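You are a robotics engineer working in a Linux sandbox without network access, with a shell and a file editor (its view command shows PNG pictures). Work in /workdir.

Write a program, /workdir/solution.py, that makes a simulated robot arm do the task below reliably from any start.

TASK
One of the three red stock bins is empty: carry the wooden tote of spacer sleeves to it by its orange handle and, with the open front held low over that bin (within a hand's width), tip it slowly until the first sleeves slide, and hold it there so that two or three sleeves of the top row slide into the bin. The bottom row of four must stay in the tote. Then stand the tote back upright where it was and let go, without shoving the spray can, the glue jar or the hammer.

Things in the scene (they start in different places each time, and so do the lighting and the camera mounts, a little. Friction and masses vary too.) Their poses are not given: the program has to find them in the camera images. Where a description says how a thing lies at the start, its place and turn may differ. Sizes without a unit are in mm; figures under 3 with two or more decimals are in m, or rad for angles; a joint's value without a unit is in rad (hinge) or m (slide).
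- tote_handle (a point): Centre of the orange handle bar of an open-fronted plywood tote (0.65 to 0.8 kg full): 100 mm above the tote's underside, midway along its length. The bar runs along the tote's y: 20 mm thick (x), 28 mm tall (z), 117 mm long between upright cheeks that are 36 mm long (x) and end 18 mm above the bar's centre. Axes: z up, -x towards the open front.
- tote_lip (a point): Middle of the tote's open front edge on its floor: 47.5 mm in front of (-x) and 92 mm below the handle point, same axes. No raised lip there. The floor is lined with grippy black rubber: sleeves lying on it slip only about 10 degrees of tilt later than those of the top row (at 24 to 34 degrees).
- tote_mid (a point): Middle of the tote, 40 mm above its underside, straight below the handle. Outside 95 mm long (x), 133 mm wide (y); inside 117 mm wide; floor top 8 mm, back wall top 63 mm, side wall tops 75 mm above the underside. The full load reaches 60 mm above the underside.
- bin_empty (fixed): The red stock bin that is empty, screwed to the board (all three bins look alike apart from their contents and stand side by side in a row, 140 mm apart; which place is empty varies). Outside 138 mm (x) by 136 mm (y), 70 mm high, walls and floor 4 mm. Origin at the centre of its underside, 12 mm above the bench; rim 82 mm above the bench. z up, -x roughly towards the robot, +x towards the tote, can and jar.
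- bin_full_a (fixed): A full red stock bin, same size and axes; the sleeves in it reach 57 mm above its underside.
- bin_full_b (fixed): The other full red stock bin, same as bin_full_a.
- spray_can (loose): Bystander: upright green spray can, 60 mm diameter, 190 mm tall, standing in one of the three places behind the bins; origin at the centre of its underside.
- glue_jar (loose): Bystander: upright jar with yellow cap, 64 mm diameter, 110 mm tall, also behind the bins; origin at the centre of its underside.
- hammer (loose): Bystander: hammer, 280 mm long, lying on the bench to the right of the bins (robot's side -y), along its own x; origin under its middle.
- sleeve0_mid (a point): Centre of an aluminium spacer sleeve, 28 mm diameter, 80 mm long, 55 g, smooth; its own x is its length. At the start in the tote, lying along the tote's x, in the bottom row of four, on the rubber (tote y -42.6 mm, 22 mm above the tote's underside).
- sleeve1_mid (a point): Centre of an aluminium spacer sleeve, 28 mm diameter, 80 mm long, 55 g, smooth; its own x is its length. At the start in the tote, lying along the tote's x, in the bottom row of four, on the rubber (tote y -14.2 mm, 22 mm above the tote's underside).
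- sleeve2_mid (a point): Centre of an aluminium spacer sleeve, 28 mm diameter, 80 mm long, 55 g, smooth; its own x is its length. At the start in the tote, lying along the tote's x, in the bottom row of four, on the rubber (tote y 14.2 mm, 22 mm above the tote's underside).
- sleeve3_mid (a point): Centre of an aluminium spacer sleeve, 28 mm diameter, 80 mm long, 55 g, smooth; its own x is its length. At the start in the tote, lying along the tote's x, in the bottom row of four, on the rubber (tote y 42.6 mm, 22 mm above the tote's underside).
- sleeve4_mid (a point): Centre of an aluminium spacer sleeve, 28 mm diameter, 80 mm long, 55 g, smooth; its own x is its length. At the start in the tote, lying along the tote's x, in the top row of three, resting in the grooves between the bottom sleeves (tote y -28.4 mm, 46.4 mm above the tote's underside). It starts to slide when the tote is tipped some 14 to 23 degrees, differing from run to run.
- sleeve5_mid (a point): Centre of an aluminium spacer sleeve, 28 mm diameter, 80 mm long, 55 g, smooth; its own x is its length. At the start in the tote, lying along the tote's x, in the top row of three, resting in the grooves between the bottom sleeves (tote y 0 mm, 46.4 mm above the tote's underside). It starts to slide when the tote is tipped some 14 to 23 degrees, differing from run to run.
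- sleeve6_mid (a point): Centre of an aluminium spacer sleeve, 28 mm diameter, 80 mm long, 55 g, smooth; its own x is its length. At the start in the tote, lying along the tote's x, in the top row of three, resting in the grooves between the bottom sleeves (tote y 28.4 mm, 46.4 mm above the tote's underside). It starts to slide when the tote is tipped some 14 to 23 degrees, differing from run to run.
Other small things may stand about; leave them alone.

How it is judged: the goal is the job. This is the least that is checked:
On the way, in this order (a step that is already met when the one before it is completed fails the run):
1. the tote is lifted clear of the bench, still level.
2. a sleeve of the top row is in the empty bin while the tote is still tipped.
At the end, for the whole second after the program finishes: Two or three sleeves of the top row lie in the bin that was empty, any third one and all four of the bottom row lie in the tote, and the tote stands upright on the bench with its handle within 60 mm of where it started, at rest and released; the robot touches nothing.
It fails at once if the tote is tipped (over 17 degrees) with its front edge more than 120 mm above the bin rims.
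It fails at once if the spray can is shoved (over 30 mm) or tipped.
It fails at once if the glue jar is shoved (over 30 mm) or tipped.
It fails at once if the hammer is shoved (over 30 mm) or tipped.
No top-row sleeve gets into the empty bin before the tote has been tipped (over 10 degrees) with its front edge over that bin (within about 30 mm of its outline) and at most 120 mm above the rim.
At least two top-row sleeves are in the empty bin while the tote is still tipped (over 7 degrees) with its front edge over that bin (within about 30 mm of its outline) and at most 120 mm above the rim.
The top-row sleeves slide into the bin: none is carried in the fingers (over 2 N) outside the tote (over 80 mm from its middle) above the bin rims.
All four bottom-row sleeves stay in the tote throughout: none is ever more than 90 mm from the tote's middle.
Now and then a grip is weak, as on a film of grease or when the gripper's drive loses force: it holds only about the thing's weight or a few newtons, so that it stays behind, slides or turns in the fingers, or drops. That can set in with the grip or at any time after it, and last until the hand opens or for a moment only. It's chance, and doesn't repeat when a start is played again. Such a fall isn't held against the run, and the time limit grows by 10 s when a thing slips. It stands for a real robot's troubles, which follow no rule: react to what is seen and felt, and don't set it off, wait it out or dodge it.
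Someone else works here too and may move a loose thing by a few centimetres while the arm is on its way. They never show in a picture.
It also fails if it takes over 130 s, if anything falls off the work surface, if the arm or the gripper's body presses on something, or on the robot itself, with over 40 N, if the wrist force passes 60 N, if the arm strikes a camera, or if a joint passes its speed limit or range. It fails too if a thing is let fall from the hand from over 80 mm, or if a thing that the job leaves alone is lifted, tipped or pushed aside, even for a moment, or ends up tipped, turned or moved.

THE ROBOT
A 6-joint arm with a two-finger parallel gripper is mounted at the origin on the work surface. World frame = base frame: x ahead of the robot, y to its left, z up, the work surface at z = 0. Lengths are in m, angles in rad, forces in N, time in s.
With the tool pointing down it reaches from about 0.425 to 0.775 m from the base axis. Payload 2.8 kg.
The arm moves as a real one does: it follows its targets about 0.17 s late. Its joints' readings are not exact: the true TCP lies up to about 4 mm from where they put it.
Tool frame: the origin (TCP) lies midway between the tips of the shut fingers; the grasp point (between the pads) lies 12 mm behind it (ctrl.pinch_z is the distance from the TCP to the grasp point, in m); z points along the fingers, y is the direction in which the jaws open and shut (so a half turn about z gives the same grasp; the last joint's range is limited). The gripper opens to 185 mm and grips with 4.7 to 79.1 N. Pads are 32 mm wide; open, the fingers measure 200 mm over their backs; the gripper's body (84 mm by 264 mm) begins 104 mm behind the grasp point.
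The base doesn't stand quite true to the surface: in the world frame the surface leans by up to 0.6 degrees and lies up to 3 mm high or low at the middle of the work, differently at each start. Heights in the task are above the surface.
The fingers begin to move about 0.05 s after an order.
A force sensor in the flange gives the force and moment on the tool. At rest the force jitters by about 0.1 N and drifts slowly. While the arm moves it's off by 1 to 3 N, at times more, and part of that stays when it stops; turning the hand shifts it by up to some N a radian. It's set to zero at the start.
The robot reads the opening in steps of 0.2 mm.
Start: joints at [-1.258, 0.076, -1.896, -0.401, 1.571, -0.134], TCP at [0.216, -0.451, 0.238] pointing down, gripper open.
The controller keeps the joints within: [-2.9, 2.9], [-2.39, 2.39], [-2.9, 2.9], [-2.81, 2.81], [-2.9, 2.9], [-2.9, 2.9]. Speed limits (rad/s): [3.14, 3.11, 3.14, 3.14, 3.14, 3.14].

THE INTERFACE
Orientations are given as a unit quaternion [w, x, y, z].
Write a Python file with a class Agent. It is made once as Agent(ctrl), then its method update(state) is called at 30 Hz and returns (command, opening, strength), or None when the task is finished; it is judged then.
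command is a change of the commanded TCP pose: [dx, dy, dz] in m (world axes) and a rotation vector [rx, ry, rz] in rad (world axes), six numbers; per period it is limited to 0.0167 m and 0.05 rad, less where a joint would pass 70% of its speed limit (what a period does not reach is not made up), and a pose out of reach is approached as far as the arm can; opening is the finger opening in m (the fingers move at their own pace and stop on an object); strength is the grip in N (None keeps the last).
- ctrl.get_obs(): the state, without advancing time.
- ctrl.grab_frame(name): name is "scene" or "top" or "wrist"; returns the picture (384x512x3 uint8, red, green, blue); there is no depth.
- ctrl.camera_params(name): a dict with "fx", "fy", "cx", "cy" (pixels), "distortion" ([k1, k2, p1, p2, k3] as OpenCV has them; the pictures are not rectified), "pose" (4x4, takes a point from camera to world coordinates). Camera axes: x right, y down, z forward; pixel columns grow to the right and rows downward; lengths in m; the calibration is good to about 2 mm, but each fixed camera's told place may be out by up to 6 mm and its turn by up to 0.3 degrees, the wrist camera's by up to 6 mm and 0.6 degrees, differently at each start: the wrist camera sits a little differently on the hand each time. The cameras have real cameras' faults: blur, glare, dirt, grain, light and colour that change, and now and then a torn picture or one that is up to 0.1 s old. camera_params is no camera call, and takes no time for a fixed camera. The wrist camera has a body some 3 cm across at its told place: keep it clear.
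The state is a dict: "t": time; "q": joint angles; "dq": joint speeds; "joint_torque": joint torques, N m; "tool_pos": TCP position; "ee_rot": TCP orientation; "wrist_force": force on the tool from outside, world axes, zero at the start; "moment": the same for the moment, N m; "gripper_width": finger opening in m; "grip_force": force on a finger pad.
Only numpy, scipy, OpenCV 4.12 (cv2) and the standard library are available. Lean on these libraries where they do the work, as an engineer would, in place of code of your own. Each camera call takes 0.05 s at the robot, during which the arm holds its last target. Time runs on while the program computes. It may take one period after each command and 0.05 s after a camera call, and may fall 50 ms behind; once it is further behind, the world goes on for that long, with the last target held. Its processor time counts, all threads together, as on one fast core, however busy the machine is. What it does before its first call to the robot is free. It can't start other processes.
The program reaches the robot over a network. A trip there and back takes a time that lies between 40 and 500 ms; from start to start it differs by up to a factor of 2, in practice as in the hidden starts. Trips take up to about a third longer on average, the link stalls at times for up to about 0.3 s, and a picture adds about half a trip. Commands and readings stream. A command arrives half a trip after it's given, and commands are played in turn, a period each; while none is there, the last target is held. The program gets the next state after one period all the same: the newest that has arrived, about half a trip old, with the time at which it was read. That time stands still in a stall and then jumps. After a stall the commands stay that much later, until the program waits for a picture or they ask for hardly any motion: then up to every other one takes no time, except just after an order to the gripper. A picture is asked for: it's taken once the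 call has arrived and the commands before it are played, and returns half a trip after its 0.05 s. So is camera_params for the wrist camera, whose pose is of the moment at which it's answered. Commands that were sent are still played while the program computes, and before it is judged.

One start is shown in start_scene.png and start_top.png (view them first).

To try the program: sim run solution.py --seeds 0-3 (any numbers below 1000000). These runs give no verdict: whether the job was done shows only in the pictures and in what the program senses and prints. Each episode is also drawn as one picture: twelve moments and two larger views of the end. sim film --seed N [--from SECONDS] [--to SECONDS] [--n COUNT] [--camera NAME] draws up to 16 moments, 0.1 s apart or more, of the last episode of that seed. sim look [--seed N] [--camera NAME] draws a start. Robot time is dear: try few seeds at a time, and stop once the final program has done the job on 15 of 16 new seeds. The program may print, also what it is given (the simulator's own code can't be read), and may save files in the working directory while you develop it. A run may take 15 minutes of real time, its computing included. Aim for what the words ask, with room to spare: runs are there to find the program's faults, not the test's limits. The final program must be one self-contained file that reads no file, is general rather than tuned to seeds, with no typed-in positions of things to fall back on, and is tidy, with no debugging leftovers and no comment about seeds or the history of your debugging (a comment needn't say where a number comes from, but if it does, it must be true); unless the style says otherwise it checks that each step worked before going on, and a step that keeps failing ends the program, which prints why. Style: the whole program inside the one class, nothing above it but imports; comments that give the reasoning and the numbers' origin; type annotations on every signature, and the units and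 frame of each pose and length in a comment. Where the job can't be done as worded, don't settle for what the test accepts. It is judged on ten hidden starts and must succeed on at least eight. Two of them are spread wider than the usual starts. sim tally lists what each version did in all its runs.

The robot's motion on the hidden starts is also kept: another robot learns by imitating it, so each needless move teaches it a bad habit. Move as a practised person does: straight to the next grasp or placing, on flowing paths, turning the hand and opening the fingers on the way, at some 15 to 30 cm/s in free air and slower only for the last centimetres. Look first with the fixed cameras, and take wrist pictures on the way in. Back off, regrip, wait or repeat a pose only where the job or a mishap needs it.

```bash
cd /workdir; ls -la; sim --help; sim run --help; sim film --help; sim look --help; nproc; python3 -V
```

View /workdir/start_scene.png

View /workdir/start_top.png

```text
total 492
drwxr-xr-x  3 agent agent   4096 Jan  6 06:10 .
drwxr-xr-x 23 root  root    4096 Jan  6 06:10 ..
drwxr-xr-x  2 agent agent   4096 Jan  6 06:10 pics
-rw-r--r--  1 agent agent 244619 Jan  1  1970 start_scene.png
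-rw-r--r--  1 agent agent 242043 Jan  1  1970 start_top.png
usage: sim [-h] {run,look,film,tally} ...

positional arguments:
  {run,look,film,tally}

options:
  -h, --help            show this help message and exit
usage: sim run [-h] [--seeds SEEDS] [--film] program

positional arguments:
  program

options:
  -h, --help     show this help message and exit
  --seeds SEEDS
  --film
usage: sim film [-h] [--seed SEED] [--from START] [--to STOP] [--n N]
                [--camera CAMERA]

options:
  -h, --help       show this help message and exit
  --seed SEED
  --from START
  --to STOP
  --n N
  --camera CAMERA
usage: sim look [-h] [--seed SEED] [--camera CAMERA]

options:
  -h, --help       show this help message and exit
  --seed SEED
  --camera CAMERA
4
Python 3.13.15
```

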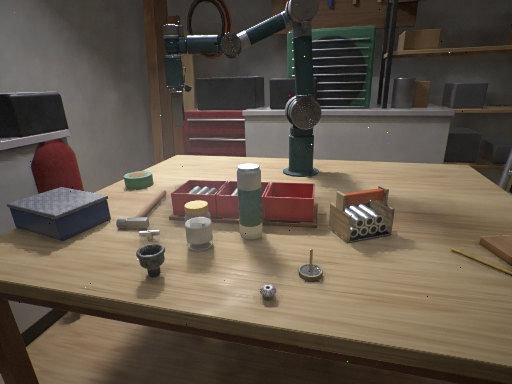

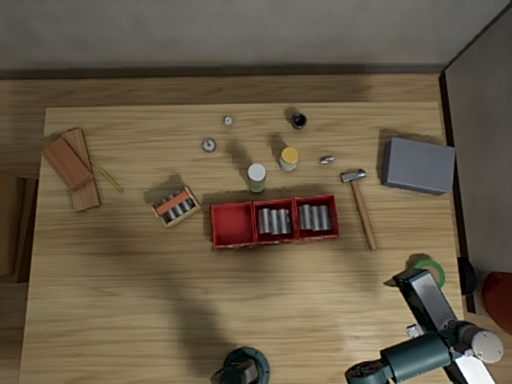

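```bash
cd /workdir; for s in 0 1 2 3 4 5; do sim look --seed $s --camera top; done; sim look --seed 0;  sim look --seed 0 --camera wrist; ls pics; sim tally; python3 -c "import cv2,scipy,numpy;print(cv2.__version__,scipy.__version__,numpy.__version__)"; pip list 2>/dev/null
```

```text
picture: /workdir/pics/look_1.png
picture: /workdir/pics/look_2.png
picture: /workdir/pics/look_3.png
picture: /workdir/pics/look_4.png
picture: /workdir/pics/look_5.png
picture: /workdir/pics/look_6.png
picture: /workdir/pics/look_7.png
picture: /workdir/pics/look_8.png
look_1.png
look_2.png
look_3.png
look_4.png
look_5.png
look_6.png
look_7.png
look_8.png
no runs yet
4.12.0 1.16.1 2.3.5
```

```bash
cd /workdir; python3 -c "
import cv2,numpy as np
ims=[cv2.imread(f'pics/look_{i}.png') for i in range(1,9)]
print([i.shape for i in ims])
cv2.imwrite('m.png',np.vstack([np.hstack(ims[0:3]),np.hstack(ims[3:6]),np.hstack(ims[6:8]+[ims[0]*0])]))
"
```

View /workdir/m.png

```text
[(384, 512, 3), (384, 512, 3), (384, 512, 3), (384, 512, 3), (384, 512, 3), (384, 512, 3), (384, 512, 3), (384, 512, 3)]
```

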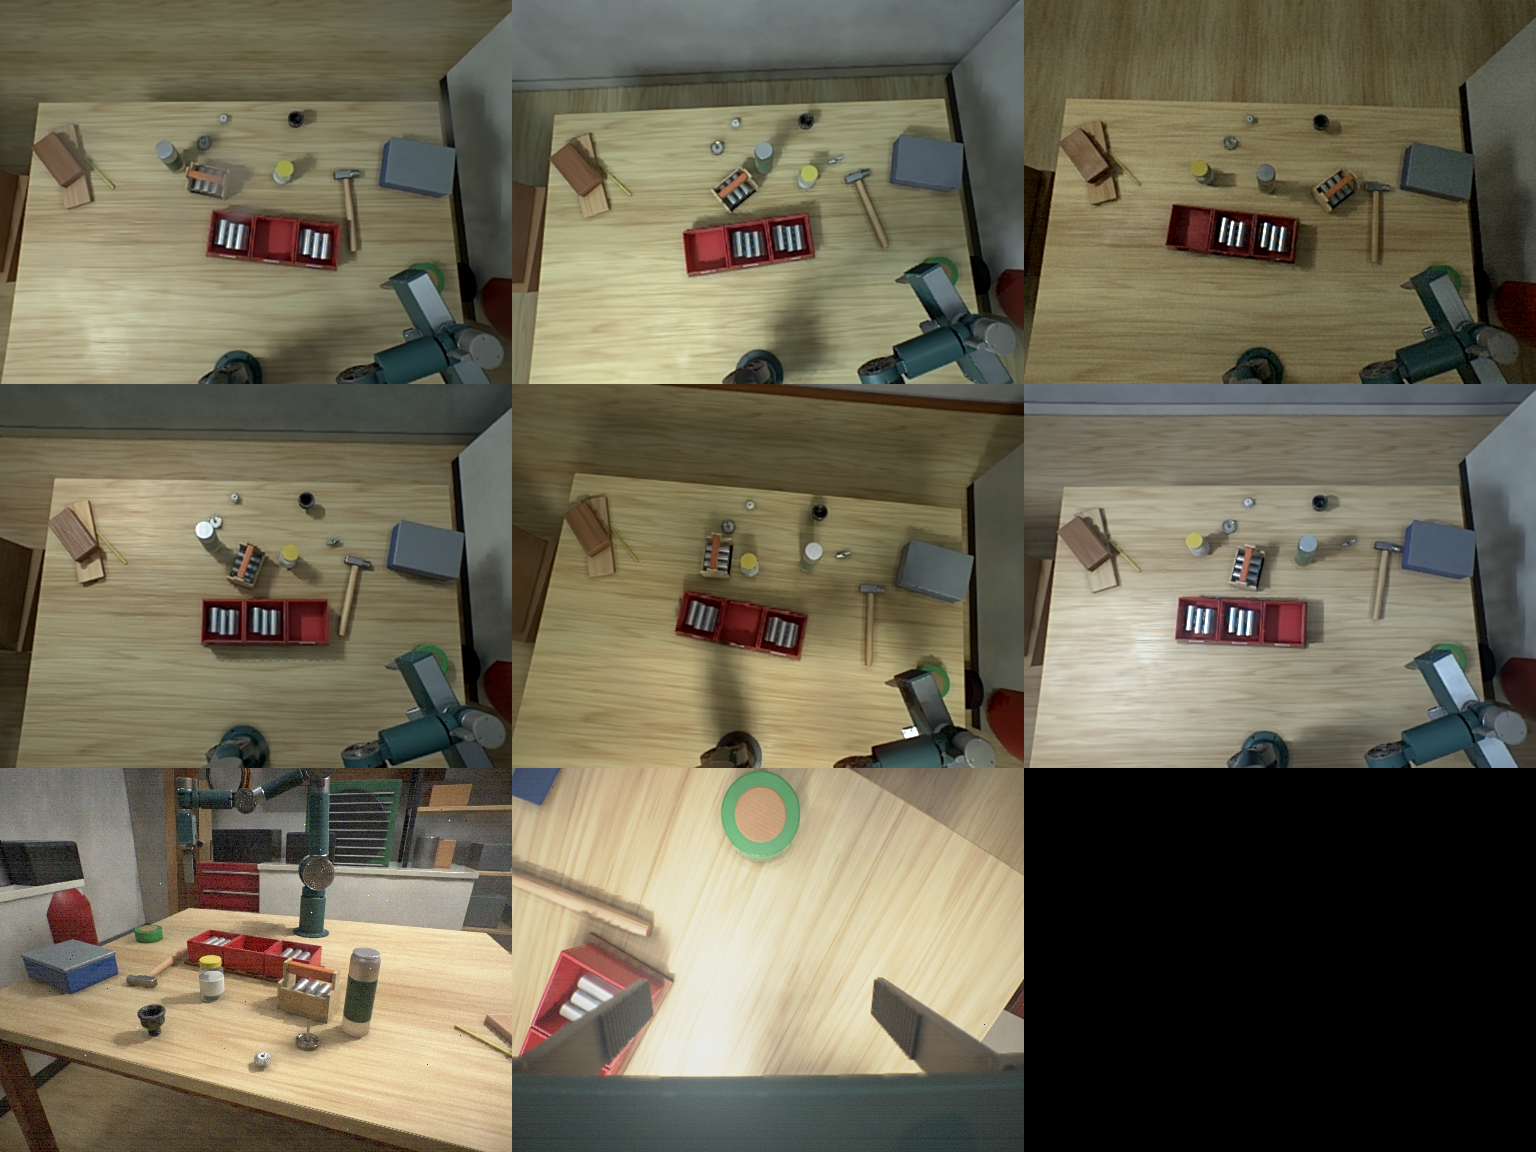

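```bash
cd /workdir; mkdir -p data; cat > probe.py <<'E'
import numpy as np, pickle, time, os
class Agent:
    def __init__(s, ctrl):
        s.c=ctrl; s.n=0
    def update(s, st):
        c=s.c
        d={'st':st,'pinch':c.pinch_z}
        ts=[st['t']]
        for n in ('top','scene','wrist'):
            d[n]=c.grab_frame(n); ts.append(c.get_obs()['t']); d[n+'_p']=c.camera_params(n); ts.append(c.get_obs()['t'])
        for n in ('top','scene'):
            d[n+'2']=c.grab_frame(n)
        k=len(os.listdir('/workdir/data'))
        pickle.dump(d,open(f'/workdir/data/{k}_{os.getpid()}.pkl','wb'))
        print(k,os.getpid(),np.round(ts,3))
        if k==0:
            print(st,c.pinch_z,[a for a in dir(c) if a[0]!='_'])
            for n in ('top','scene','wrist'): print(n,d[n+'_p'])
        return None
E
time sim run probe.py --seeds 0-3; ls data pics
```

```text
seed 0: ran (3.49 s)
  peaks (forces smoothed over 0.04 s; joint_speed as a share of its limit): {'wrist_N': 0.02, 'joint_speed': 0.0}
  printed:
    2 1377 [0.    0.275 0.275 0.675 0.675 1.075 1.3  ]
seed 1: ran (4.4 s)
  peaks (forces smoothed over 0.04 s; joint_speed as a share of its limit): {'wrist_N': 0.02, 'joint_speed': 0.0}
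  printed:
    3 1378 [0.    0.392 0.392 0.933 0.933 1.483 1.817]
seed 2: ran (4.05 s)
  peaks (forces smoothed over 0.04 s; joint_speed as a share of its limit): {'wrist_N': 0.16, 'joint_speed': 0.0}
  printed:
    1 1379 [0.    0.342 0.342 0.825 0.825 1.317 1.617]
seed 3: ran (3.44 s)
  peaks (forces smoothed over 0.04 s; joint_speed as a share of its limit): {'wrist_N': 0.14, 'joint_speed': 0.0}
  printed:
    0 1380 [0.    0.275 0.275 0.658 0.658 1.042 1.267]
    {'t': 0.0, 'q': array([-1.25798897,  0.07674906, -1.89645244, -0.40047386,  1.57081506,
           -0.13400012]), 'dq': array([-0.00032372,  0.00029183,  0.00017491,  0.00081217, -0.00029576,
           -0.0004857 ]), 'joint_torque': array([-2.06612101e-01, -2.76500805e+01,  2.37736465e+01, -5.41179540e+00,
           -1.86048502e-02, -7.01258256e-04]), 'tool_pos': array([ 0.21591786, -0.45044171,  0.23771107]), 'ee_rot': array([-6.26315297e-04,  8.46193615e-01, -5.32874689e-01, -7.35055929e-04]), 'wrist_force': array([0., 0., 0.]), 'moment': array([-0.00598637,  0.00093763,  0.00456356]), 'grip_force': 0.0, 'gripper_width': 0.18462399999999998} 0.0115 ['IKError', 'camera_params', 'get_obs', 'grab_frame', 'pinch_z']
    top {'fx': 348.8213333333333, 'fy': 348.8213333333333, 'cx': 255.5, 'cy': 191.5, 'distortion': array([-0.05,  0.06,  0.  ,  0.  ,  0.  ]), 'pose': array([[ 0.02318358, -0.98403501,  0.17645853,  0.36673196],
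           [-0.99969057, -0.02122684,  0.01296879, -0.04969731],
           [-0.00901608, -0.17670459, -0.98422264,  1.22910742],
           [ 0.        ,  0.        ,  0.        ,  1.        ]])}
    scene {'fx': 313.704, 'fy': 313.30400000000003, 'cx': 260.084, 'cy': 197.78, 'distortion': array([-0.04974,  0.06047,  0.00043,  0.00074, -0.02034]), 'pose': array([[-0.29943458,  0.38357389, -0.87361892,  1.3441299 ],
           [ 0.95408592,  0.11300402, -0.27739889,  0.18105733],
           [-0.00768052, -0.91657033, -0.39979975,  0.41265005],
           [ 0.        ,  0.        ,  0.        ,  1.        ]])}
    wrist {'fx': 266.9866666666667, 'fy': 270.7733333333333, 'cx': 255.5, 'cy': 191.5, 'distortion': array([-0.0428, -0.001 ,  0.    ,  0.    ,  0.    ]), 'pose': array([[-0.90163721, -0.41896998, -0.10730558,  0.24455943],
           [-0.4324914 ,  0.87414974,  0.2209376 , -0.52686432],
           [ 0.00123492,  0.24561431, -0.96936685,  0.44788843],
           [ 0.        ,  0.        ,  0.        ,  1.        ]])}
4 run
data:
0_1380.pkl
1_1379.pkl
2_1377.pkl
3_1378.pkl

pics:
look_1.png
look_2.png
look_3.png
look_4.png
look_5.png
look_6.png
look_7.png
look_8.png

real	0m14.878s
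user	0m0.051s
sys	0m0.013s
```

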